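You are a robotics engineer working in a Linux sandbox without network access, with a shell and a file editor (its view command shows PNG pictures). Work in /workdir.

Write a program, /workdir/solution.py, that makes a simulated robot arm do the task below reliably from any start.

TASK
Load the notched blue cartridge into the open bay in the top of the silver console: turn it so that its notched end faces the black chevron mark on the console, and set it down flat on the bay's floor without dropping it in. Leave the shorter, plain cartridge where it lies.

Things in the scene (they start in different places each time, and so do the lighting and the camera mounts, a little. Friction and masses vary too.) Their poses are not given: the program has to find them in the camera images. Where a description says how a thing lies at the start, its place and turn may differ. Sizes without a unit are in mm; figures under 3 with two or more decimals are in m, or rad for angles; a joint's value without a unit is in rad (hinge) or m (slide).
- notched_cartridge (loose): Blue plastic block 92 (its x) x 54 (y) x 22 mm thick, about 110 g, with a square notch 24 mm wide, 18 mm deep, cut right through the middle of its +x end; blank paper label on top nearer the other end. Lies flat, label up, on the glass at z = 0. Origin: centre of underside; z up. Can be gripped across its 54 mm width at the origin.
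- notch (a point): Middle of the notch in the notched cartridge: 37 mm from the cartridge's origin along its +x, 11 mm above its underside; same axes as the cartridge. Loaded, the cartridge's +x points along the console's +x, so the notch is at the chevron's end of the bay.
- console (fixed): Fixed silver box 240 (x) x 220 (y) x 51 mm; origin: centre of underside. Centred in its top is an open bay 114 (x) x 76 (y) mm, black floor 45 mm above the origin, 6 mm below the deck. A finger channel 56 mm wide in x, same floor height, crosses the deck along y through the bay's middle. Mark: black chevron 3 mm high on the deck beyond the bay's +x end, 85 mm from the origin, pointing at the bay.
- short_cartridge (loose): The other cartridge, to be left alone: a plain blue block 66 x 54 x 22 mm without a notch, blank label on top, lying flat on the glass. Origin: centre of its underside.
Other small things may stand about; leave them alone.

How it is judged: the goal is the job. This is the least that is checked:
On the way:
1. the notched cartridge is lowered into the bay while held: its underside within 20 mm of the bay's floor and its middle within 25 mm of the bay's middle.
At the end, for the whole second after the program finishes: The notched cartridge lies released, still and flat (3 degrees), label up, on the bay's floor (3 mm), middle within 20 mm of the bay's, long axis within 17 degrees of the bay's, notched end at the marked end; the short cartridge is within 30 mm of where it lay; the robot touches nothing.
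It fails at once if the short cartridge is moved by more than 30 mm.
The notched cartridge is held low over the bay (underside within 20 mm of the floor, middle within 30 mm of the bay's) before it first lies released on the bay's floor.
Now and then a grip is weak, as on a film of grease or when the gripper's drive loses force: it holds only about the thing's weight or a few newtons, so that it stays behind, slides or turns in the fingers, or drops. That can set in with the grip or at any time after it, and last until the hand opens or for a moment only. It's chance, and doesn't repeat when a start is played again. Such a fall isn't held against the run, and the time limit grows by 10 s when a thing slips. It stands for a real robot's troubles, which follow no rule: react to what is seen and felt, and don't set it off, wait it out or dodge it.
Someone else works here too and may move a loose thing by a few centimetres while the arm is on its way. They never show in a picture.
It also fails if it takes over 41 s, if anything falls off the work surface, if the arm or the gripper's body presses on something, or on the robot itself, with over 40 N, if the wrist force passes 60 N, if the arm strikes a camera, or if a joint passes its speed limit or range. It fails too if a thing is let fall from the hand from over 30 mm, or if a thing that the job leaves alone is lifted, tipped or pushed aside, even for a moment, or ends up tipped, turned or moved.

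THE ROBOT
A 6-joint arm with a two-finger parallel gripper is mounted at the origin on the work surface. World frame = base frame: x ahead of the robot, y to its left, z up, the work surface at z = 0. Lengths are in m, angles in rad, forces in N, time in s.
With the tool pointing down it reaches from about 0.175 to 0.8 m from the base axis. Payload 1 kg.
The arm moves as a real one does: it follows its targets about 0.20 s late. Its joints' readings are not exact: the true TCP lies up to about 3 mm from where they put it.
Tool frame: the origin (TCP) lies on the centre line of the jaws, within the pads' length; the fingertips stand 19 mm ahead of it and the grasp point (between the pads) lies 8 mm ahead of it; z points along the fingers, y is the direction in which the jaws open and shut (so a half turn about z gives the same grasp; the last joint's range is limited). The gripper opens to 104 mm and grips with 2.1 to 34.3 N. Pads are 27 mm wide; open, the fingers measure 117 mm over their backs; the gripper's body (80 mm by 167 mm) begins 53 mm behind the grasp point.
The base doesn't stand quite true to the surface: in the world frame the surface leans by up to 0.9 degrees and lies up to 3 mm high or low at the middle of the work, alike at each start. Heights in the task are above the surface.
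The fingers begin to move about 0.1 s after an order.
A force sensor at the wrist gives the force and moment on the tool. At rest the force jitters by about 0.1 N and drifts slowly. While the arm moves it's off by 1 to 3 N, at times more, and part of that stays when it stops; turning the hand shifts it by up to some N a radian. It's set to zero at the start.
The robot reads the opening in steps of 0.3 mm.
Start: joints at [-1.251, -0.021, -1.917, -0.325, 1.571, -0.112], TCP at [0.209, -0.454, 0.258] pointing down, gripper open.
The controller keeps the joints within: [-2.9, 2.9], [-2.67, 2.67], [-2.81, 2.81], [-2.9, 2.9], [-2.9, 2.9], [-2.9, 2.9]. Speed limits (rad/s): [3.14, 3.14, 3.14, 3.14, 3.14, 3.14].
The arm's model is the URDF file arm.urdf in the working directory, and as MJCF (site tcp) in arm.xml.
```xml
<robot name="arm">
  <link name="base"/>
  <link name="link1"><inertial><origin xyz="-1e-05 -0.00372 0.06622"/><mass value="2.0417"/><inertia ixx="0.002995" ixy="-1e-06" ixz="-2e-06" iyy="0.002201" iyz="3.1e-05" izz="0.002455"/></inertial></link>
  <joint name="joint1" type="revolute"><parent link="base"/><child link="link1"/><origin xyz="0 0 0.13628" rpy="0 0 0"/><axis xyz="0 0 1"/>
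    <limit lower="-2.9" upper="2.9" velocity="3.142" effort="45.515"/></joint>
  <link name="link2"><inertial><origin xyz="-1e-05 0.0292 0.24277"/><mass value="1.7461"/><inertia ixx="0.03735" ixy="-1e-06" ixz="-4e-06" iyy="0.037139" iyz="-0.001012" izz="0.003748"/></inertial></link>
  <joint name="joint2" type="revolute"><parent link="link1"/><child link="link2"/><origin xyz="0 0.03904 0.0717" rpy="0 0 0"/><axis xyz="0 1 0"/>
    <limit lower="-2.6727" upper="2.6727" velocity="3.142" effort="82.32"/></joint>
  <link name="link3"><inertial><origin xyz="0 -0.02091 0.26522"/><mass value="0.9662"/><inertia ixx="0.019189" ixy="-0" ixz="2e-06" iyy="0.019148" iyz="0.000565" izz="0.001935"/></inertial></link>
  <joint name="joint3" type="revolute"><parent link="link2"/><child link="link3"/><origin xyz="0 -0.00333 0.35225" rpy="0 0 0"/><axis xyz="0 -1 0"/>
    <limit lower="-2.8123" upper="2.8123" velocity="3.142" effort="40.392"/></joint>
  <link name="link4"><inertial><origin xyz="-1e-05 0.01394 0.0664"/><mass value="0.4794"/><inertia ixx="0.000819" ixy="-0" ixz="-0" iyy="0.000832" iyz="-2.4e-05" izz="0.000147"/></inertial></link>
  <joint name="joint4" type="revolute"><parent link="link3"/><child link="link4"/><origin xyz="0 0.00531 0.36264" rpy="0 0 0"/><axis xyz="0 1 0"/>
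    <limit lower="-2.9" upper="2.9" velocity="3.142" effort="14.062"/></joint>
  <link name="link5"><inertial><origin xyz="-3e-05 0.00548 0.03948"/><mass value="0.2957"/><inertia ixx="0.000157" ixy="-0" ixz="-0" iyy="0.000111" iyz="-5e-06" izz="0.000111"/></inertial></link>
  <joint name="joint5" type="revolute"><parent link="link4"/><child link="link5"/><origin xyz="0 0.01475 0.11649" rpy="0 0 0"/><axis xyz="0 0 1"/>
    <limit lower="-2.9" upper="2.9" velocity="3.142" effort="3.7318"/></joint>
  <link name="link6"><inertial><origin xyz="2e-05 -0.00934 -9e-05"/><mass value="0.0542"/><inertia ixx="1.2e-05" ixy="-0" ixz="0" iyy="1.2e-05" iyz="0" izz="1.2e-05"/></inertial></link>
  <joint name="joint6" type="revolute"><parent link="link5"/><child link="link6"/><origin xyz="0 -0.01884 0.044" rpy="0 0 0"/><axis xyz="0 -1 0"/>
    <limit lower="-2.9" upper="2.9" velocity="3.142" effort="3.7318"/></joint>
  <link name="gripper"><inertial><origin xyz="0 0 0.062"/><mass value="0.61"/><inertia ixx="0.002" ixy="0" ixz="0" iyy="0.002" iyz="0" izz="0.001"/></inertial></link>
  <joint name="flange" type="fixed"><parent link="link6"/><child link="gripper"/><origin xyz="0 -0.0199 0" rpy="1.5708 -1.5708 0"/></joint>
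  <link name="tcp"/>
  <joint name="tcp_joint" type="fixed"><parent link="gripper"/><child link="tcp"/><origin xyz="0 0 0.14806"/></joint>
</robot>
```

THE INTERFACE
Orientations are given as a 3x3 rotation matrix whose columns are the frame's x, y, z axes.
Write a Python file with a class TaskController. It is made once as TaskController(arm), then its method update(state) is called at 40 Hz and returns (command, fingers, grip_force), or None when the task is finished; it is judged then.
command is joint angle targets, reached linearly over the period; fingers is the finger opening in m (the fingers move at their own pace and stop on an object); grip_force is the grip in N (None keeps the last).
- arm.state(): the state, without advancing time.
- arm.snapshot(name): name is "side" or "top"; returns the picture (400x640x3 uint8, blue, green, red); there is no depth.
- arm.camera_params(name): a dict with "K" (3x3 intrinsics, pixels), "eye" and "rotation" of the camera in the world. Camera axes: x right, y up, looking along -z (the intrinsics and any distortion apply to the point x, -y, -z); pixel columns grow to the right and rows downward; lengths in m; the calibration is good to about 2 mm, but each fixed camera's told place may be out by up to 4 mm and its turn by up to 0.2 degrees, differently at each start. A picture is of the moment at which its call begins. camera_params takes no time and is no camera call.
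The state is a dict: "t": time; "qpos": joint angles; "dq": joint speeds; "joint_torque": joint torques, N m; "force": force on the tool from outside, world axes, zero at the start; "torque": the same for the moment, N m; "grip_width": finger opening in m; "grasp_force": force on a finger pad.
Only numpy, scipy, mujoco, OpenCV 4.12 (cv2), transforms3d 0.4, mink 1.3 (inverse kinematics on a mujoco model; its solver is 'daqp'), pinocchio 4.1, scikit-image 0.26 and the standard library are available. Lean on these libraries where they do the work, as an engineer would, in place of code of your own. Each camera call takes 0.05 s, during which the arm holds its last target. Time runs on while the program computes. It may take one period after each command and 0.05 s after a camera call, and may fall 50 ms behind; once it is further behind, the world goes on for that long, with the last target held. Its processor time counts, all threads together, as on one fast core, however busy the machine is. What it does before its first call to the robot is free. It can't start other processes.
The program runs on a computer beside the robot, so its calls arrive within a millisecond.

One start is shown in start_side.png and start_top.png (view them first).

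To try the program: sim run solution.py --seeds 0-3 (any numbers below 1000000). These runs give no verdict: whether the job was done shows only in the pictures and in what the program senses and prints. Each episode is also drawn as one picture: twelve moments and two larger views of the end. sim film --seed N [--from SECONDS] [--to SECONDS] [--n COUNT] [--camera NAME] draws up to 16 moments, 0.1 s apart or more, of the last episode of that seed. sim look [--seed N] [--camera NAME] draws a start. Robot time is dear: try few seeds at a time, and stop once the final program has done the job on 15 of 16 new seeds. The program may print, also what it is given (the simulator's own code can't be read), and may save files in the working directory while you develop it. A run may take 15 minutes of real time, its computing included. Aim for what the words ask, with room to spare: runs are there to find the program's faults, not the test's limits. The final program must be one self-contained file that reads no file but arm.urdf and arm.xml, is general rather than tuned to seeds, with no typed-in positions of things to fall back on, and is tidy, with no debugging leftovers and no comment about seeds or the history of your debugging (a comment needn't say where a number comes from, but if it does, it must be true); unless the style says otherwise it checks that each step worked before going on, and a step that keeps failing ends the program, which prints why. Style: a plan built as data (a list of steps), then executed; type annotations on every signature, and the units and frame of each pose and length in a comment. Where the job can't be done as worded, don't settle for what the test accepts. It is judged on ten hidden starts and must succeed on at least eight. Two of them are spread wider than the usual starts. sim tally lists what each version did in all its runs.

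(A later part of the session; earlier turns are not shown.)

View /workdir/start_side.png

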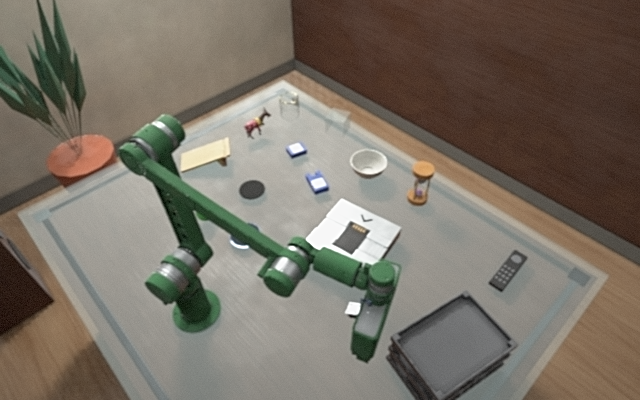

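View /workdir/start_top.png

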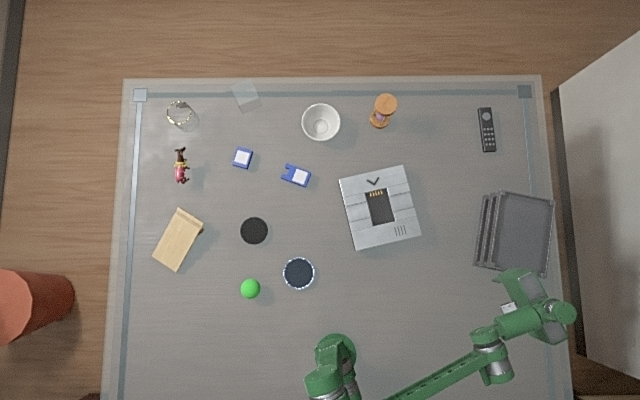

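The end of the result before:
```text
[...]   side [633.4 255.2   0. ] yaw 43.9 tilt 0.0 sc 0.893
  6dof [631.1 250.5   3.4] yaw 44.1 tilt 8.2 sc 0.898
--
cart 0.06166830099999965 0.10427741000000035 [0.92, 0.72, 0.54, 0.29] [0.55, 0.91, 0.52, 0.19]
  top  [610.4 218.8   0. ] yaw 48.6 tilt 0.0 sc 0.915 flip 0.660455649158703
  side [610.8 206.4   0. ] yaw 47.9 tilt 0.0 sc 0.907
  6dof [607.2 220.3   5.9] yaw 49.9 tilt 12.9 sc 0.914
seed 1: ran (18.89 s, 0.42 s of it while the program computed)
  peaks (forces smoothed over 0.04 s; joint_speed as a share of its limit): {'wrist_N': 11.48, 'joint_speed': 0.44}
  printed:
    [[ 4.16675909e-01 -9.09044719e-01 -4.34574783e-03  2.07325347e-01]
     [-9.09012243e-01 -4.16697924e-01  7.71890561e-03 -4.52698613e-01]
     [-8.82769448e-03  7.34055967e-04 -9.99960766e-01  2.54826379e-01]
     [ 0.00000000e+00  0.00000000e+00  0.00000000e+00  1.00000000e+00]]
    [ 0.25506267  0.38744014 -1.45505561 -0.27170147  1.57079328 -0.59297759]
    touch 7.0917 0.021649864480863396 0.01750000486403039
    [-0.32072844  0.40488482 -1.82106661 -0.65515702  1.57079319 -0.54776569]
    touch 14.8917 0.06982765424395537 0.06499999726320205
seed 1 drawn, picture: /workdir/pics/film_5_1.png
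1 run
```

```bash
cd /workdir; cat > t2.py <<'E'
import pickle,glob,time
MIN_VISIBLE=.2;MAX_DRIFT=.008
exec(open('p1.py').read())
np.set_printoptions(precision=1,suppress=True,linewidth=200)
log,pics,b,c=pickle.load(open(sorted(glob.glob('data/e*.pkl'))[-1],'rb'))
rows=[]
for n in('side','top'):
  r=[]
  for tag,d,T in pics[1:]:
    v=View(*d[n],0);p=v.project(T[:3,3]).astype(int)
    r.append(cv2.resize(crop(d[n][0],p-(50,60),(100,100)),None,fx=5,fy=5,interpolation=cv2.INTER_CUBIC))
  rows+=[np.hstack(r[:3]),np.hstack(r[3:])]
cv2.imwrite('z.png',np.vstack(rows))
for i,(st,q,T,Tc) in enumerate(log):
    t=st['t']
    if i%10==0 or 6.9<t<8.3 or 14.7<t<15.3: print(f"{t:.2f}",T[:3,3]*1e3,(T-Tc)[:3,3]*1e3,st['force'],st['torque']*100,round(st['grip_width']*1e3,1),round(st['grasp_force'],1), np.degrees(Rotation.from_matrix(relative(T,Tc)[:3,:3]).as_rotvec()))
E
python3 t2.py
```

View /workdir/z.png

View /workdir/pics/film_5_1.png

```text
0.00 [ 207.3 -452.7  254.8] [-0. -0. -0.] [0. 0. 0.] [0.9 0.6 0.3] 103.9 0.0 [-0.  0. -0.]
0.77 [ 208.1 -452.2  254.8] [-14.5  -3.3  -0.6] [-0.2  0.2 -0.3] [-0.6  1.6  0.4] 85.6 0.0 [-0.   0.  -2.2]
1.02 [ 233.7 -445.3  255.6] [-58.4 -20.4  -1.7] [-0.3 -0.6  0.5] [-1.2  4.5  0.2] 83.9 0.0 [-0.   0.1 -9.2]
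1.27 [ 311.9 -415.3  257.6] [-101.7  -64.2   -1.8] [1.  1.5 0.3] [-3.5  2.9  2.2] 83.9 0.0 [ -0.1   0.1 -17.3]
1.52 [ 434.1 -333.3  259.6] [-104.1 -126.4    0.2] [2.3 1.1 0.7] [-3.1 -1.8  6.2] 83.9 0.0 [ -0.1   0.1 -22.2]
1.77 [ 550.5 -184.3  259.2] [ -58.1 -161.4    2.6] [0.9 5.9 0.5] [ 2.7 -5.  10.1] 83.9 0.0 [ -0.    0.1 -21.7]
2.02 [611.3  -2.1 256.2] [  -7.8 -131.7    3.5] [ 1.4  9.3 -0.7] [24.9 -5.7 11.5] 83.9 0.0 [ -0.3  -0.1 -16.2]
2.27 [617.4 138.3 252.5] [  7.2 -66.5   2.1] [1.5 9.3 0.9] [15.2 -2.2 13.2] 83.9 0.0 [-0.2 -0.  -8. ]
2.52 [609.1 204.3 250.4] [  1.  -11.8   0.4] [-0.7  9.8  0.9] [12.2  0.5 13.5] 83.9 0.0 [-0.2 -0.1 -1.5]
2.77 [608.  215.1 250.1] [-0.1 -1.1  0.1] [-0.7  9.1  0. ] [ 8.6  0.4 13. ] 83.9 0.0 [-0.  -0.  -0.1]
3.02 [608.1 215.7 250. ] [ 0.1 -0.5 -0. ] [-0.7  9.1 -0.1] [ 7.7 -1.2 14. ] 83.9 0.0 [-0. -0. -0.]
3.27 [608.1 216.  249.9] [-0.9 -0.4  4.7] [-0.6  9.1 -0. ] [ 7.7 -0.3 13.7] 83.9 0.0 [-0.  0. -0.]
3.52 [611.3 217.  239.7] [-3.9 -1.  37.1] [-1.7  9.2  0.7] [ 7.7  0.4 14.4] 83.9 0.0 [ 0.1 -0.2  0. ]
3.77 [616.9 218.5 191. ] [-0.1 -0.  60.7] [-0.1  9.7  0. ] [ 7.9  0.5 15.2] 83.9 0.0 [ 0.1 -0.1  0. ]
4.02 [616.8 218.5 122.2] [ 5.9  1.6 48.2] [-0.9  9.5 -0.8] [ 8.  -1.7 13.8] 83.9 0.0 [-0.  0.  0.]
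4.27 [610.8 216.9  73.9] [ 2.7  0.7 14.9] [ 0.   8.9 -0.1] [ 9.2  0.  13.4] 83.9 0.0 [-0.1  0.1  0. ]
4.52 [608.7 216.3  61.1] [0.6 0.2 2.1] [-0.3  9.   0.1] [ 7.5 -0.2 12.7] 83.9 0.0 [ 0. -0.  0.]
4.77 [608.3 216.2  59.5] [0.2 0.1 0.5] [-0.6  9.2  0.1] [ 6.1  1.1 13.9] 83.9 0.0 [ 0. -0.  0.]
5.12 [608.1 216.2  59. ] [0.1 0.  2.5] [-0.5  9.1  0.4] [ 7.7 -0.3 13. ] 83.9 0.0 [ 0. -0.  0.]
5.37 [608.  216.2  55.6] [0.  0.  4.1] [-0.6  9.1  0.3] [ 8.2  0.1 12.8] 83.9 0.0 [-0. -0.  0.]
5.62 [608.  216.2  50.8] [-0.  -0.   4.3] [-0.9  9.3  0.2] [ 6.8 -0.5 14.8] 83.9 0.0 [-0.  0.  0.]
5.87 [608.  216.2  45.8] [-0.   0.   4.3] [-0.5  9.   0.2] [ 6.8  0.1 13.9] 83.9 0.0 [-0.  0.  0.]
6.12 [608.  216.2  40.8] [-0.   0.   4.3] [-0.6  9.3  0.1] [ 7.4  0.7 13.8] 83.9 0.0 [-0.  0.  0.]
6.37 [608.1 216.2  35.8] [0.  0.  4.3] [-1.   9.1 -0.2] [ 8.   1.3 12.6] 83.9 0.0 [-0. -0.  0.]
6.62 [608.1 216.2  30.8] [0.  0.  4.3] [-0.5  9.3 -0. ] [ 6.3 -0.3 12.9] 83.9 0.0 [ 0. -0. -0.]
6.87 [608.  216.2  25.8] [-0.   0.   4.3] [-0.2  9.5  0.1] [ 7.9  0.5 12.8] 83.9 0.0 [-0.  0. -0.]
6.92 [608.  216.2  24.8] [0.  0.  4.3] [-0.8  9.4 -0. ] [ 7.9  0.1 13.3] 83.9 0.0 [ 0. -0. -0.]
6.94 [608.  216.2  24.3] [0.  0.  4.3] [-0.5  9.4  0.3] [ 7.3 -0.  13.6] 83.9 0.0 [-0. -0. -0.]
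6.97 [608.  216.2  23.8] [0.  0.  4.3] [-0.6  9.3  0.5] [ 7.6 -1.  13.5] 83.9 0.0 [-0.  0. -0.]
6.99 [608.  216.2  23.3] [0.  0.  4.3] [-0.3  9.1  0.2] [ 7.7 -0.3 12.9] 83.9 0.0 [-0. -0. -0.]
7.02 [608.  216.2  22.8] [0.  0.  4.3] [-0.3  9.   0.3] [ 7.8 -1.  12.5] 83.9 0.0 [ 0.  0. -0.]
7.04 [608.  216.2  22.3] [0.  0.  4.3] [-0.2  9.2  0.1] [ 7.7 -0.1 13.7] 83.9 0.0 [ 0. -0. -0.]
7.07 [608.1 216.2  21.8] [0.  0.  4.3] [-0.2  8.7  0.2] [ 9.1 -0.4 12.3] 83.9 0.0 [ 0. -0. -0.]
7.09 [608.1 216.2  21.6] [ 0.1  0.  -3. ] [-4.1  7.5  5. ] [-5.1 86.4 29.4] 83.9 2.3 [-0. -0.  0.]
7.12 [608.2 216.3  21.6] [ 0.2  0.1 -3.1] [-7.2  6.6  9.8] [-13.2 155.8  43.3] 83.9 4.6 [-0.  -0.1  0.1]
7.14 [608.2 216.3  21.6] [ 0.2  0.1 -3.1] [-7.9  5.9 10.7] [-19.  173.1  45.7] 83.9 5.2 [-0.  -0.1  0.1]
7.17 [608.2 216.3  21.6] [ 0.2  0.1 -3.1] [-7.9  5.7 10.7] [-21.9 172.9  45.1] 83.9 5.3 [-0.  -0.1  0.1]
7.19 [608.2 216.3  21.6] [ 0.2  0.1 -3.1] [-7.2  6.1  9.1] [-20.2 150.   41.3] 83.9 4.4 [ 0.  -0.1  0.1]
7.22 [608.2 216.3  21.6] [ 0.1  0.1 -3. ] [-5.   7.1  6.2] [-10.8 103.8  31.6] 83.9 3.0 [ 0.  -0.1  0.1]
7.24 [608.1 216.2  21.7] [ 0.1  0.1 -3. ] [-3.3  7.6  3.9] [-4.4 64.6 24.6] 83.9 1.9 [ 0.  -0.   0.1]
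7.27 [608.1 216.2  21.7] [ 0.1  0.  -3. ] [-1.8  8.1  2.5] [ 2.9 31.3 18.8] 83.9 1.1 [ 0. -0.  0.]
7.29 [608.1 216.2  21.7] [ 0.   0.  -2.9] [-0.6  8.6  1.3] [ 8.9  5.4 13.6] 83.9 0.6 [-0. -0. -0.]
7.32 [608.  216.1  21.7] [-0.1 -0.1 -2.9] [-0.4  8.7  0.8] [ 9.5 -4.3 13.3] 83.9 0.3 [-0.   0.  -0.1]
7.34 [607.9 216.   21.8] [-0.2 -0.2 -2.9] [-0.5  8.9  0.5] [ 8.2 -3.9  9. ] 83.9 0.2 [-0.   0.1 -0.3]
7.37 [607.7 216.   21.8] [-0.3 -0.2 -2.9] [-0.9  8.8  0.4] [ 8.   0.4 13.1] 83.9 0.0 [-0.1  0.1 -0.2]
7.39 [607.6 216.   21.8] [-0.4 -0.2 -2.8] [-0.7  8.6  0.1] [ 7.3  0.2 12.4] 83.9 0.0 [-0.1  0.1 -0.2]
7.42 [607.6 216.   22. ] [-0.5 -0.2 -2.7] [-0.7  8.8  0.1] [ 8.  -1.4 12.6] 83.9 0.0 [-0.1  0.1 -0.2]
7.44 [607.6 216.1  22.2] [-0.5 -0.1 -2.5] [-0.8  9.2  0.3] [11.   1.2 11.9] 83.9 0.0 [-0.1  0.1 -0.1]
7.47 [607.6 216.   22.4] [-0.4 -0.1 -2.2] [-0.6  8.7  0.4] [ 8.5  0.7 13.7] 83.9 0.0 [-0.1  0.1 -0.1]
7.49 [607.6 216.   22.7] [-0.4 -0.1 -2. ] [-0.7  9.   0.3] [ 8.4  0.  14.3] 83.9 0.0 [-0.1  0.1 -0.1]
7.52 [607.7 216.1  22.9] [-0.4 -0.1 -1.8] [-0.9  9.1  0.3] [ 8.6  0.5 15. ] 83.9 0.0 [-0.1  0.1 -0.1]
7.54 [607.7 216.1  23.1] [-0.3 -0.1 -1.6] [-1.   9.1  0.2] [ 7.1  0.7 14.6] 83.9 0.0 [-0.   0.1 -0.1]
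7.57 [607.7 216.1  23.3] [-0.3 -0.1 -1.4] [-0.9  8.9  0.1] [ 7.2  0.2 14.2] 83.9 0.0 [-0.   0.1 -0.1]
7.59 [607.8 216.1  23.4] [-0.3 -0.1 -1.2] [-0.8  9.1  0.1] [ 8.7 -1.1 13.1] 83.9 0.0 [-0.   0.1 -0.1]
7.62 [607.8 216.1  23.6] [-0.3 -0.1 -1.1] [-0.9  9.2 -0.1] [ 8.7  0.1 14.2] 83.9 0.0 [-0.   0.1 -0.1]
7.64 [607.8 216.1  23.7] [-0.2 -0.1 -0.9] [-0.7  8.9  0.1] [ 7.4  0.3 12.1] 83.9 0.0 [-0.   0.1 -0.1]
7.67 [607.8 216.1  23.9] [-0.2 -0.1 -0.8] [-0.6  8.8  0.1] [ 8.4  0.2 14.1] 83.9 0.0 [-0.   0.1 -0.1]
7.69 [607.9 216.1  24. ] [-0.2 -0.1 -0.7] [-0.6  8.9  0. ] [ 7.4 -0.7 13.8] 83.9 0.0 [-0.  0. -0.]
7.72 [607.9 216.1  24.1] [-0.2 -0.1 -0.6] [-0.5  9.   0.2] [ 7.2 -0.3 13.8] 81.9 0.0 [-0.  0. -0.]
7.74 [607.9 216.1  24.1] [-0.1 -0.  -0.5] [-0.5  9.   0.4] [ 8.5  0.9 13.2] 77.9 0.0 [-0.  0. -0.]
7.77 [607.9 216.1  24.2] [-0.1 -0.1 -0.4] [-0.5  8.9  0.3] [ 7.8  0.1 13.8] 72.3 0.0 [-0.  0. -0.]
7.79 [608.1 215.5  24.3] [ 0.1 -0.6 -0.4] [-1.   8.5  1.2] [ 6.4 -2.  13.9] 66.3 0.0 [0.2 0.1 0. ]
7.82 [608.2 215.2  24.4] [ 0.2 -1.  -0.3] [-0.7  8.5  0.7] [ 0.7 -3.8 12.8] 59.6 0.0 [0.2 0.1 0.1]
7.84 [608.2 215.4  24.4] [ 0.2 -0.7 -0.2] [-3.5 10.7  3.2] [-0.2 12.4 14.2] 53.9 31.4 [-0.   0.   0.1]
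7.87 [608.3 215.3  24.5] [ 0.3 -0.9 -0.2] [-0.2  9.4 -0.7] [ 9.6 -5.  12.6] 53.9 29.9 [-0. -0. -0.]
7.89 [608.4 214.8  24.4] [ 0.3 -1.3 -0.2] [-0.4  8.7 -0.1] [ 5.9  4.  13.7] 53.9 29.9 [ 0.1  0.1 -0. ]
7.92 [608.4 214.8  24.4] [ 0.3 -1.4 -0.2] [-0.7  8.9 -0.1] [ 5.8  4.8 13.5] 53.9 29.9 [ 0.1  0.1 -0. ]
7.94 [608.4 214.8  24.4] [ 0.3 -1.4 -0.2] [-0.6  8.9  0. ] [ 5.9  1.7 13.2] 53.9 29.9 [ 0.1  0.1 -0. ]
7.97 [608.4 214.8  24.4] [ 0.3 -1.4 -0.2] [-0.4  8.9 -0.1] [ 7.3  2.8 12.5] 53.9 29.9 [ 0.1  0.1 -0. ]
7.99 [608.4 214.8  24.4] [ 0.3 -1.4 -0.2] [-0.3  8.9  0. ] [ 6.7  1.4 11.9] 53.9 29.9 [ 0.1  0.1 -0. ]
8.02 [608.3 214.8  24.4] [ 0.3 -1.4 -0.2] [-0.5  8.9  0. ] [ 7.7  2.3 13. ] 53.9 29.9 [ 0.1  0.1 -0. ]
8.04 [608.4 214.8  24.4] [ 0.3 -1.4 -0.2] [-0.3  8.8 -0.2] [ 7.2 -1.5 13.9] 53.9 29.9 [ 0.1  0.1 -0. ]
8.07 [608.4 214.8  24.4] [ 0.3 -1.4 -0.2] [-0.2  9.  -0.3] [ 7.3 -2.  13.6] 53.9 29.9 [ 0.1  0.1 -0. ]
8.09 [608.4 214.8  24.4] [ 0.3 -1.4 -0.2] [-0.3  8.9 -0.3] [ 8.  -1.7 14. ] 53.9 29.9 [ 0.1  0.1 -0. ]
8.12 [608.4 214.8  24.4] [ 0.3 -1.4 -0.2] [-0.3  8.9 -0.3] [ 7.5 -1.7 13.3] 53.9 29.9 [ 0.1  0.1 -0. ]
8.14 [608.4 214.8  24.4] [ 0.3 -1.4 -0.2] [-0.2  9.  -0.4] [ 8.1 -1.9 12.5] 53.9 29.9 [ 0.1  0.1 -0. ]
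8.17 [608.3 214.8  24.4] [ 0.3 -1.4 -0.2] [-0.2  9.  -0.5] [ 8.4 -2.6 14.5] 53.9 29.9 [ 0.1  0.1 -0. ]
8.19 [608.3 214.8  24.4] [ 0.3 -1.4 -0.2] [-0.3  9.1 -0.5] [ 7.9 -1.7 13.6] 53.9 29.9 [ 0.1  0.1 -0. ]
8.22 [608.3 214.8  24.4] [ 0.3 -1.4 -0.2] [-0.2  9.1 -0.6] [ 7.9 -3.2 13.4] 53.9 29.9 [ 0.1  0.1 -0. ]
8.24 [608.3 214.8  24.4] [ 0.3 -1.4 -0.2] [-0.3  9.  -0.5] [ 7.9 -3.  13.4] 53.9 29.9 [ 0.1  0.1 -0. ]
8.27 [608.3 214.8  24.4] [ 0.3 -1.3 -0.2] [-0.3  9.  -0.6] [ 7.4 -3.4 12.8] 53.9 29.9 [ 0.1  0.1 -0. ]
8.29 [608.3 214.8  24.4] [ 0.3 -1.4 -0.2] [-0.3  9.  -0.5] [ 6.1 -3.5 13.1] 53.9 29.9 [ 0.1  0.1 -0. ]
8.37 [608.3 214.8  24.4] [ 0.3 -1.4 -0.2] [-0.4  8.9 -0.5] [ 7.3 -3.1 13. ] 53.9 29.9 [ 0.1  0.1 -0. ]
8.72 [608.3 214.8  24.4] [ 0.2 -1.3 -0.4] [-0.4  9.  -0.8] [ 6.5 -3.2 13.8] 53.9 29.9 [ 0.1  0.1 -0. ]
8.97 [607.4 215.4  27.1] [ -2.4  -1.2 -23.3] [-0.7  8.8 -2.1] [ 7.   1.3 13.8] 53.9 29.9 [-0.1  0.2 -0. ]
9.22 [608.8 217.3  59.4] [ -0.6   0.8 -42.5] [-0.2  9.1 -1.1] [ 6.7 -0.3 13.4] 53.9 29.9 [-0.1  0.1  0.1]
9.47 [608.9 217.4 103.3] [  0.8   1.2 -15.7] [-0.8  9.5 -1.3] [ 7.6  0.2 13.1] 53.9 29.9 [-0.  -0.1  0.1]
9.72 [607.6 217.  116.7] [-0.5  0.8 -2.3] [-0.4  9.1 -1.2] [ 7.7  0.7 12.4] 53.9 29.9 [-0.   0.   0.1]
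9.97 [607.7 216.7 118.4] [-0.4  0.5 -0.6] [-0.9  9.  -1.7] [ 8.  1. 13.] 53.9 29.9 [-0.   0.   0.1]
10.32 [608.  216.2 118.9] [-0.6  2.6 -0.1] [-0.5  8.9 -1.5] [ 8.8 -0.  13.9] 53.9 29.9 [-0.   0.   0.3]
10.57 [610.4 208.5 120.4] [-3.9 30.1  0.7] [-0.5  9.8 -1.9] [11.8  2.  12.8] 53.9 29.9 [ 0.  -0.1  2.9]
10.82 [616.4 164.8 120.5] [-3.5 67.9 -0.7] [-1.4 10.6 -1.5] [12.6  0.  13.7] 53.9 29.9 [ 0.  -0.   6.6]
11.07 [620.2  80.5 122.1] [ 8.9 85.5 -0.6] [-1.   8.9 -0.4] [ 7.9 -1.4 12.6] 53.9 29.9 [ 0.  -0.1  8.6]
11.32 [609.7 -19.3 123.6] [18.7 68.3 -0.1] [ 1.  10.7 -0.9] [ 5.7 -4.2 13.8] 53.9 29.9 [ 0.1 -0.   7.3]
11.57 [589.6 -95.4 124.4] [13.1 31.7  0.4] [ 1.2  6.2 -1.7] [ 1.4  0.1 11.6] 53.9 29.9 [0.3 0.1 3.7]
11.82 [ 577.1 -127.5  124.3] [2.7 4.6 0.3] [ 1.6  6.6 -1.3] [ 1.8 -0.5 11.9] 53.9 29.9 [0.1 0.  0.6]
12.07 [ 574.8 -131.5  124.1] [0.3 0.6 0.1] [ 1.9  6.5 -1.4] [ 5.2 -0.2 11.8] 53.9 29.9 [0.  0.  0.1]
12.32 [ 574.7 -131.3  124. ] [0.3 0.8 0. ] [ 1.7  6.7 -1.3] [ 6.4 -1.6 10.1] 53.9 29.9 [-0.1 -0.1  0. ]
12.57 [ 574.6 -131.9  124. ] [-0.1  0.3  7.4] [ 1.7  6.8 -1. ] [ 6.  -1.2 11.6] 53.9 29.9 [-0.  -0.1  0. ]
12.82 [ 575.1 -132.2  112.4] [ 0.5 -0.1 19.8] [ 2.   6.7 -1.1] [ 5.3 -0.6 11.5] 53.9 29.9 [ 0.1 -0.1  0. ]
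13.07 [ 574.3 -132.    93.2] [-0.1  0.   4.2] [ 1.7  6.8 -1.4] [ 5.5 -1.4 11.8] 53.9 29.9 [-0.  0. -0.]
13.32 [ 574.6 -132.1   89.6] [ 0.1 -0.   0.6] [ 1.8  6.9 -1.2] [ 5.  -1.3 11. ] 53.9 29.9 [ 0. -0. -0.]
13.57 [ 574.5 -132.1   89.2] [ 0.1 -0.   0.2] [ 1.8  6.7 -1.1] [ 5.  -1.4 11.5] 53.9 29.9 [ 0. -0. -0.]
13.92 [ 574.5 -132.1   87.7] [ 0.1 -0.   3.7] [ 1.5  6.8 -1.3] [ 5.8 -1.5 12.4] 53.9 29.9 [ 0. -0. -0.]
14.17 [ 574.4 -132.1   83.2] [-0.  -0.   4.2] [ 1.9  6.8 -0.7] [ 5.5 -2.5 10.9] 53.9 29.9 [-0.  0. -0.]
14.42 [ 574.5 -132.1   78.3] [-0.  -0.   4.3] [ 1.4  6.7 -1.6] [ 5.8 -0.8 12. ] 53.9 29.9 [-0.  0. -0.]
14.67 [ 574.5 -132.1   73.3] [ 0.  -0.   4.3] [ 1.8  6.8 -1.3] [ 6.2  0.  12.2] 53.9 29.9 [-0.  0. -0.]
14.72 [ 574.5 -132.1   72.3] [ 0.  -0.   4.3] [ 1.7  6.7 -1.2] [ 5.1 -1.7 13.5] 53.9 29.9 [-0. -0. -0.]
14.74 [ 574.5 -132.1   71.8] [ 0.  -0.   4.3] [ 1.7  6.5 -1.1] [ 5.7 -3.  11.3] 53.9 29.9 [-0. -0. -0.]
14.77 [ 574.5 -132.1   71.3] [ 0.  -0.   4.3] [ 1.8  6.8 -1.5] [ 5.7 -1.7 11.2] 53.9 29.9 [ 0. -0. -0.]
14.79 [ 574.5 -132.1   70.8] [-0.  -0.   4.3] [ 2.   6.5 -1.3] [ 5.3 -2.4 10.8] 53.9 29.9 [-0.  0. -0.]
14.82 [ 574.5 -132.1   70.3] [ 0.  -0.   4.3] [ 1.7  6.6 -1.4] [ 5.6 -1.1 11. ] 53.9 29.9 [-0. -0. -0.]
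14.84 [ 574.6 -132.2   70. ] [ 0.1 -0.1  4.5] [1.2 7.8 1.5] [ 9.5 17.4 11.9] 53.9 29.9 [ 0.  -0.  -0.1]
14.87 [ 574.8 -132.6   70. ] [ 0.4 -0.5  5. ] [1.9 6.8 1.2] [ 4.7  1.5 12.1] 53.9 29.9 [ 0.2 -0.  -0.1]
14.89 [ 575.  -132.6   69.8] [ 0.5 -0.6  0. ] [0.8 6.6 3. ] [-3.7 27.   9.8] 53.9 29.9 [ 0.3 -0.  -0.2]
14.92 [ 575.3 -132.6   69.8] [ 0.8 -0.5 -0. ] [-0.   7.3  5.6] [ 8.9 46.4 11.4] 53.9 29.9 [ 0.3 -0.1 -0.1]
14.94 [ 575.5 -132.6   69.8] [ 1.  -0.5 -0. ] [-0.1  7.1  6.3] [15.6 49.5 11.3] 53.9 29.9 [ 0.3 -0.1 -0.1]
14.97 [ 575.5 -132.6   69.8] [ 1.  -0.5 -0. ] [0.  7.4 6. ] [13.7 46.3 10.2] 53.9 29.9 [ 0.3 -0.2 -0.1]
14.99 [ 575.5 -132.6   69.8] [ 1.1 -0.6 -0. ] [0.6 7.2 5.5] [10.8 38.5 11.2] 53.9 29.9 [ 0.3 -0.2 -0.1]
15.02 [ 575.5 -132.6   69.8] [ 1.  -0.6 -0. ] [0.6 6.9 5.5] [ 8.3 39.  11.2] 53.9 29.9 [ 0.3 -0.2 -0.1]
15.04 [ 575.5 -132.6   69.8] [ 1.1 -0.6 -0. ] [0.8 7.  5.5] [ 7.7 35.8 10.9] 53.9 29.9 [ 0.3 -0.2 -0.1]
15.07 [ 575.5 -132.6   69.8] [ 1.1 -0.6 -0. ] [1.2 6.9 5.4] [ 6.  25.5 11.3] 53.9 29.9 [ 0.3 -0.2 -0.1]
15.09 [ 575.5 -132.6   69.8] [ 1.1 -0.6 -0. ] [1.7 6.7 5. ] [ 0.7 15.7 10.2] 53.9 29.9 [ 0.3 -0.2 -0.1]
15.12 [ 575.5 -132.6   69.8] [ 1.  -0.6  0. ] [2.2 6.6 4.4] [-3.6  2.9 11.3] 53.9 29.9 [ 0.3 -0.1 -0.1]
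15.14 [ 575.5 -132.6   69.8] [ 1.  -0.5  0. ] [2.3 6.6 4.5] [-5.8  0.5 10.8] 53.9 29.9 [ 0.3 -0.1 -0. ]
15.17 [ 575.4 -132.5   69.8] [ 0.9 -0.5 -0. ] [2.  6.6 4.4] [-9.2  4.4 11.4] 53.9 29.9 [ 0.3 -0.1  0.1]
15.19 [ 575.3 -132.5   69.8] [ 0.8 -0.4  0. ] [2.5 6.3 3.7] [-16.9  -5.3  15.4] 53.9 29.9 [ 0.3 -0.1  0.2]
15.22 [ 575.3 -132.5   69.8] [ 0.8 -0.4  0. ] [2.5 6.4 3.8] [-17.   -7.1  15.1] 53.9 29.9 [ 0.3 -0.1  0.2]
15.24 [ 575.2 -132.4   69.9] [ 0.7 -0.4  0. ] [2.8 6.5 3.8] [-16.4  -9.1  16.1] 53.9 29.9 [ 0.2 -0.1  0.2]
15.27 [ 575.1 -132.4   69.9] [ 0.7 -0.4  0. ] [2.7 6.7 3.8] [-15.3 -10.4  16.8] 53.9 29.9 [ 0.2 -0.1  0.2]
15.29 [ 575.1 -132.4   69.9] [ 0.6 -0.4  0.1] [2.7 6.6 3.7] [-13.6 -11.5  15.5] 53.9 29.9 [ 0.2 -0.1  0.2]
15.52 [ 574.8 -132.4   69.9] [ 0.3 -0.3  0.1] [2.8 6.5 3.3] [-13.7 -11.4  15.5] 53.9 29.9 [ 0.1 -0.   0. ]
15.77 [ 573.5 -131.6   68.6] [-0.9  0.4 -1.2] [ 1.7  6.9 -0.3] [ 4.6 -2.4 11.5] 72.9 0.0 [-0.3  0.1 -0.2]
16.02 [ 573.6 -131.3   68.6] [-0.8  0.8 -1.2] [1.5 6.6 0.1] [ 4.4 -1.2 11.3] 73.9 0.0 [-0.4  0.1 -0.2]
16.27 [ 573.5 -131.5   68.9] [ -1.9   0.9 -10.5] [ 1.5  6.9 -0.2] [ 5.2 -1.1 12.5] 73.9 0.0 [-0.3  0.1 -0.2]
16.52 [ 574.7 -132.3   87. ] [ -2.2   0.5 -40.3] [ 1.   6.6 -0.4] [ 6.  -2.3 11.3] 73.9 0.0 [-0.2  0.2 -0.1]
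16.77 [ 576.1 -132.8  132.6] [  1.5  -0.7 -29.8] [1.9 6.5 0.3] [ 5.1 -2.  10.9] 73.9 0.0 [-0.1  0.  -0.1]
17.02 [ 574.6 -132.5  159.2] [ 0.2 -0.4 -4.8] [1.8 6.5 0.3] [ 5.2 -2.  10.3] 73.9 0.0 [-0.  -0.  -0.1]
17.27 [ 574.2 -132.3  163. ] [-0.3 -0.2 -1. ] [ 1.7  6.7 -0.1] [ 6.  -1.3 11.8] 73.9 0.0 [-0.   0.  -0.1]
```

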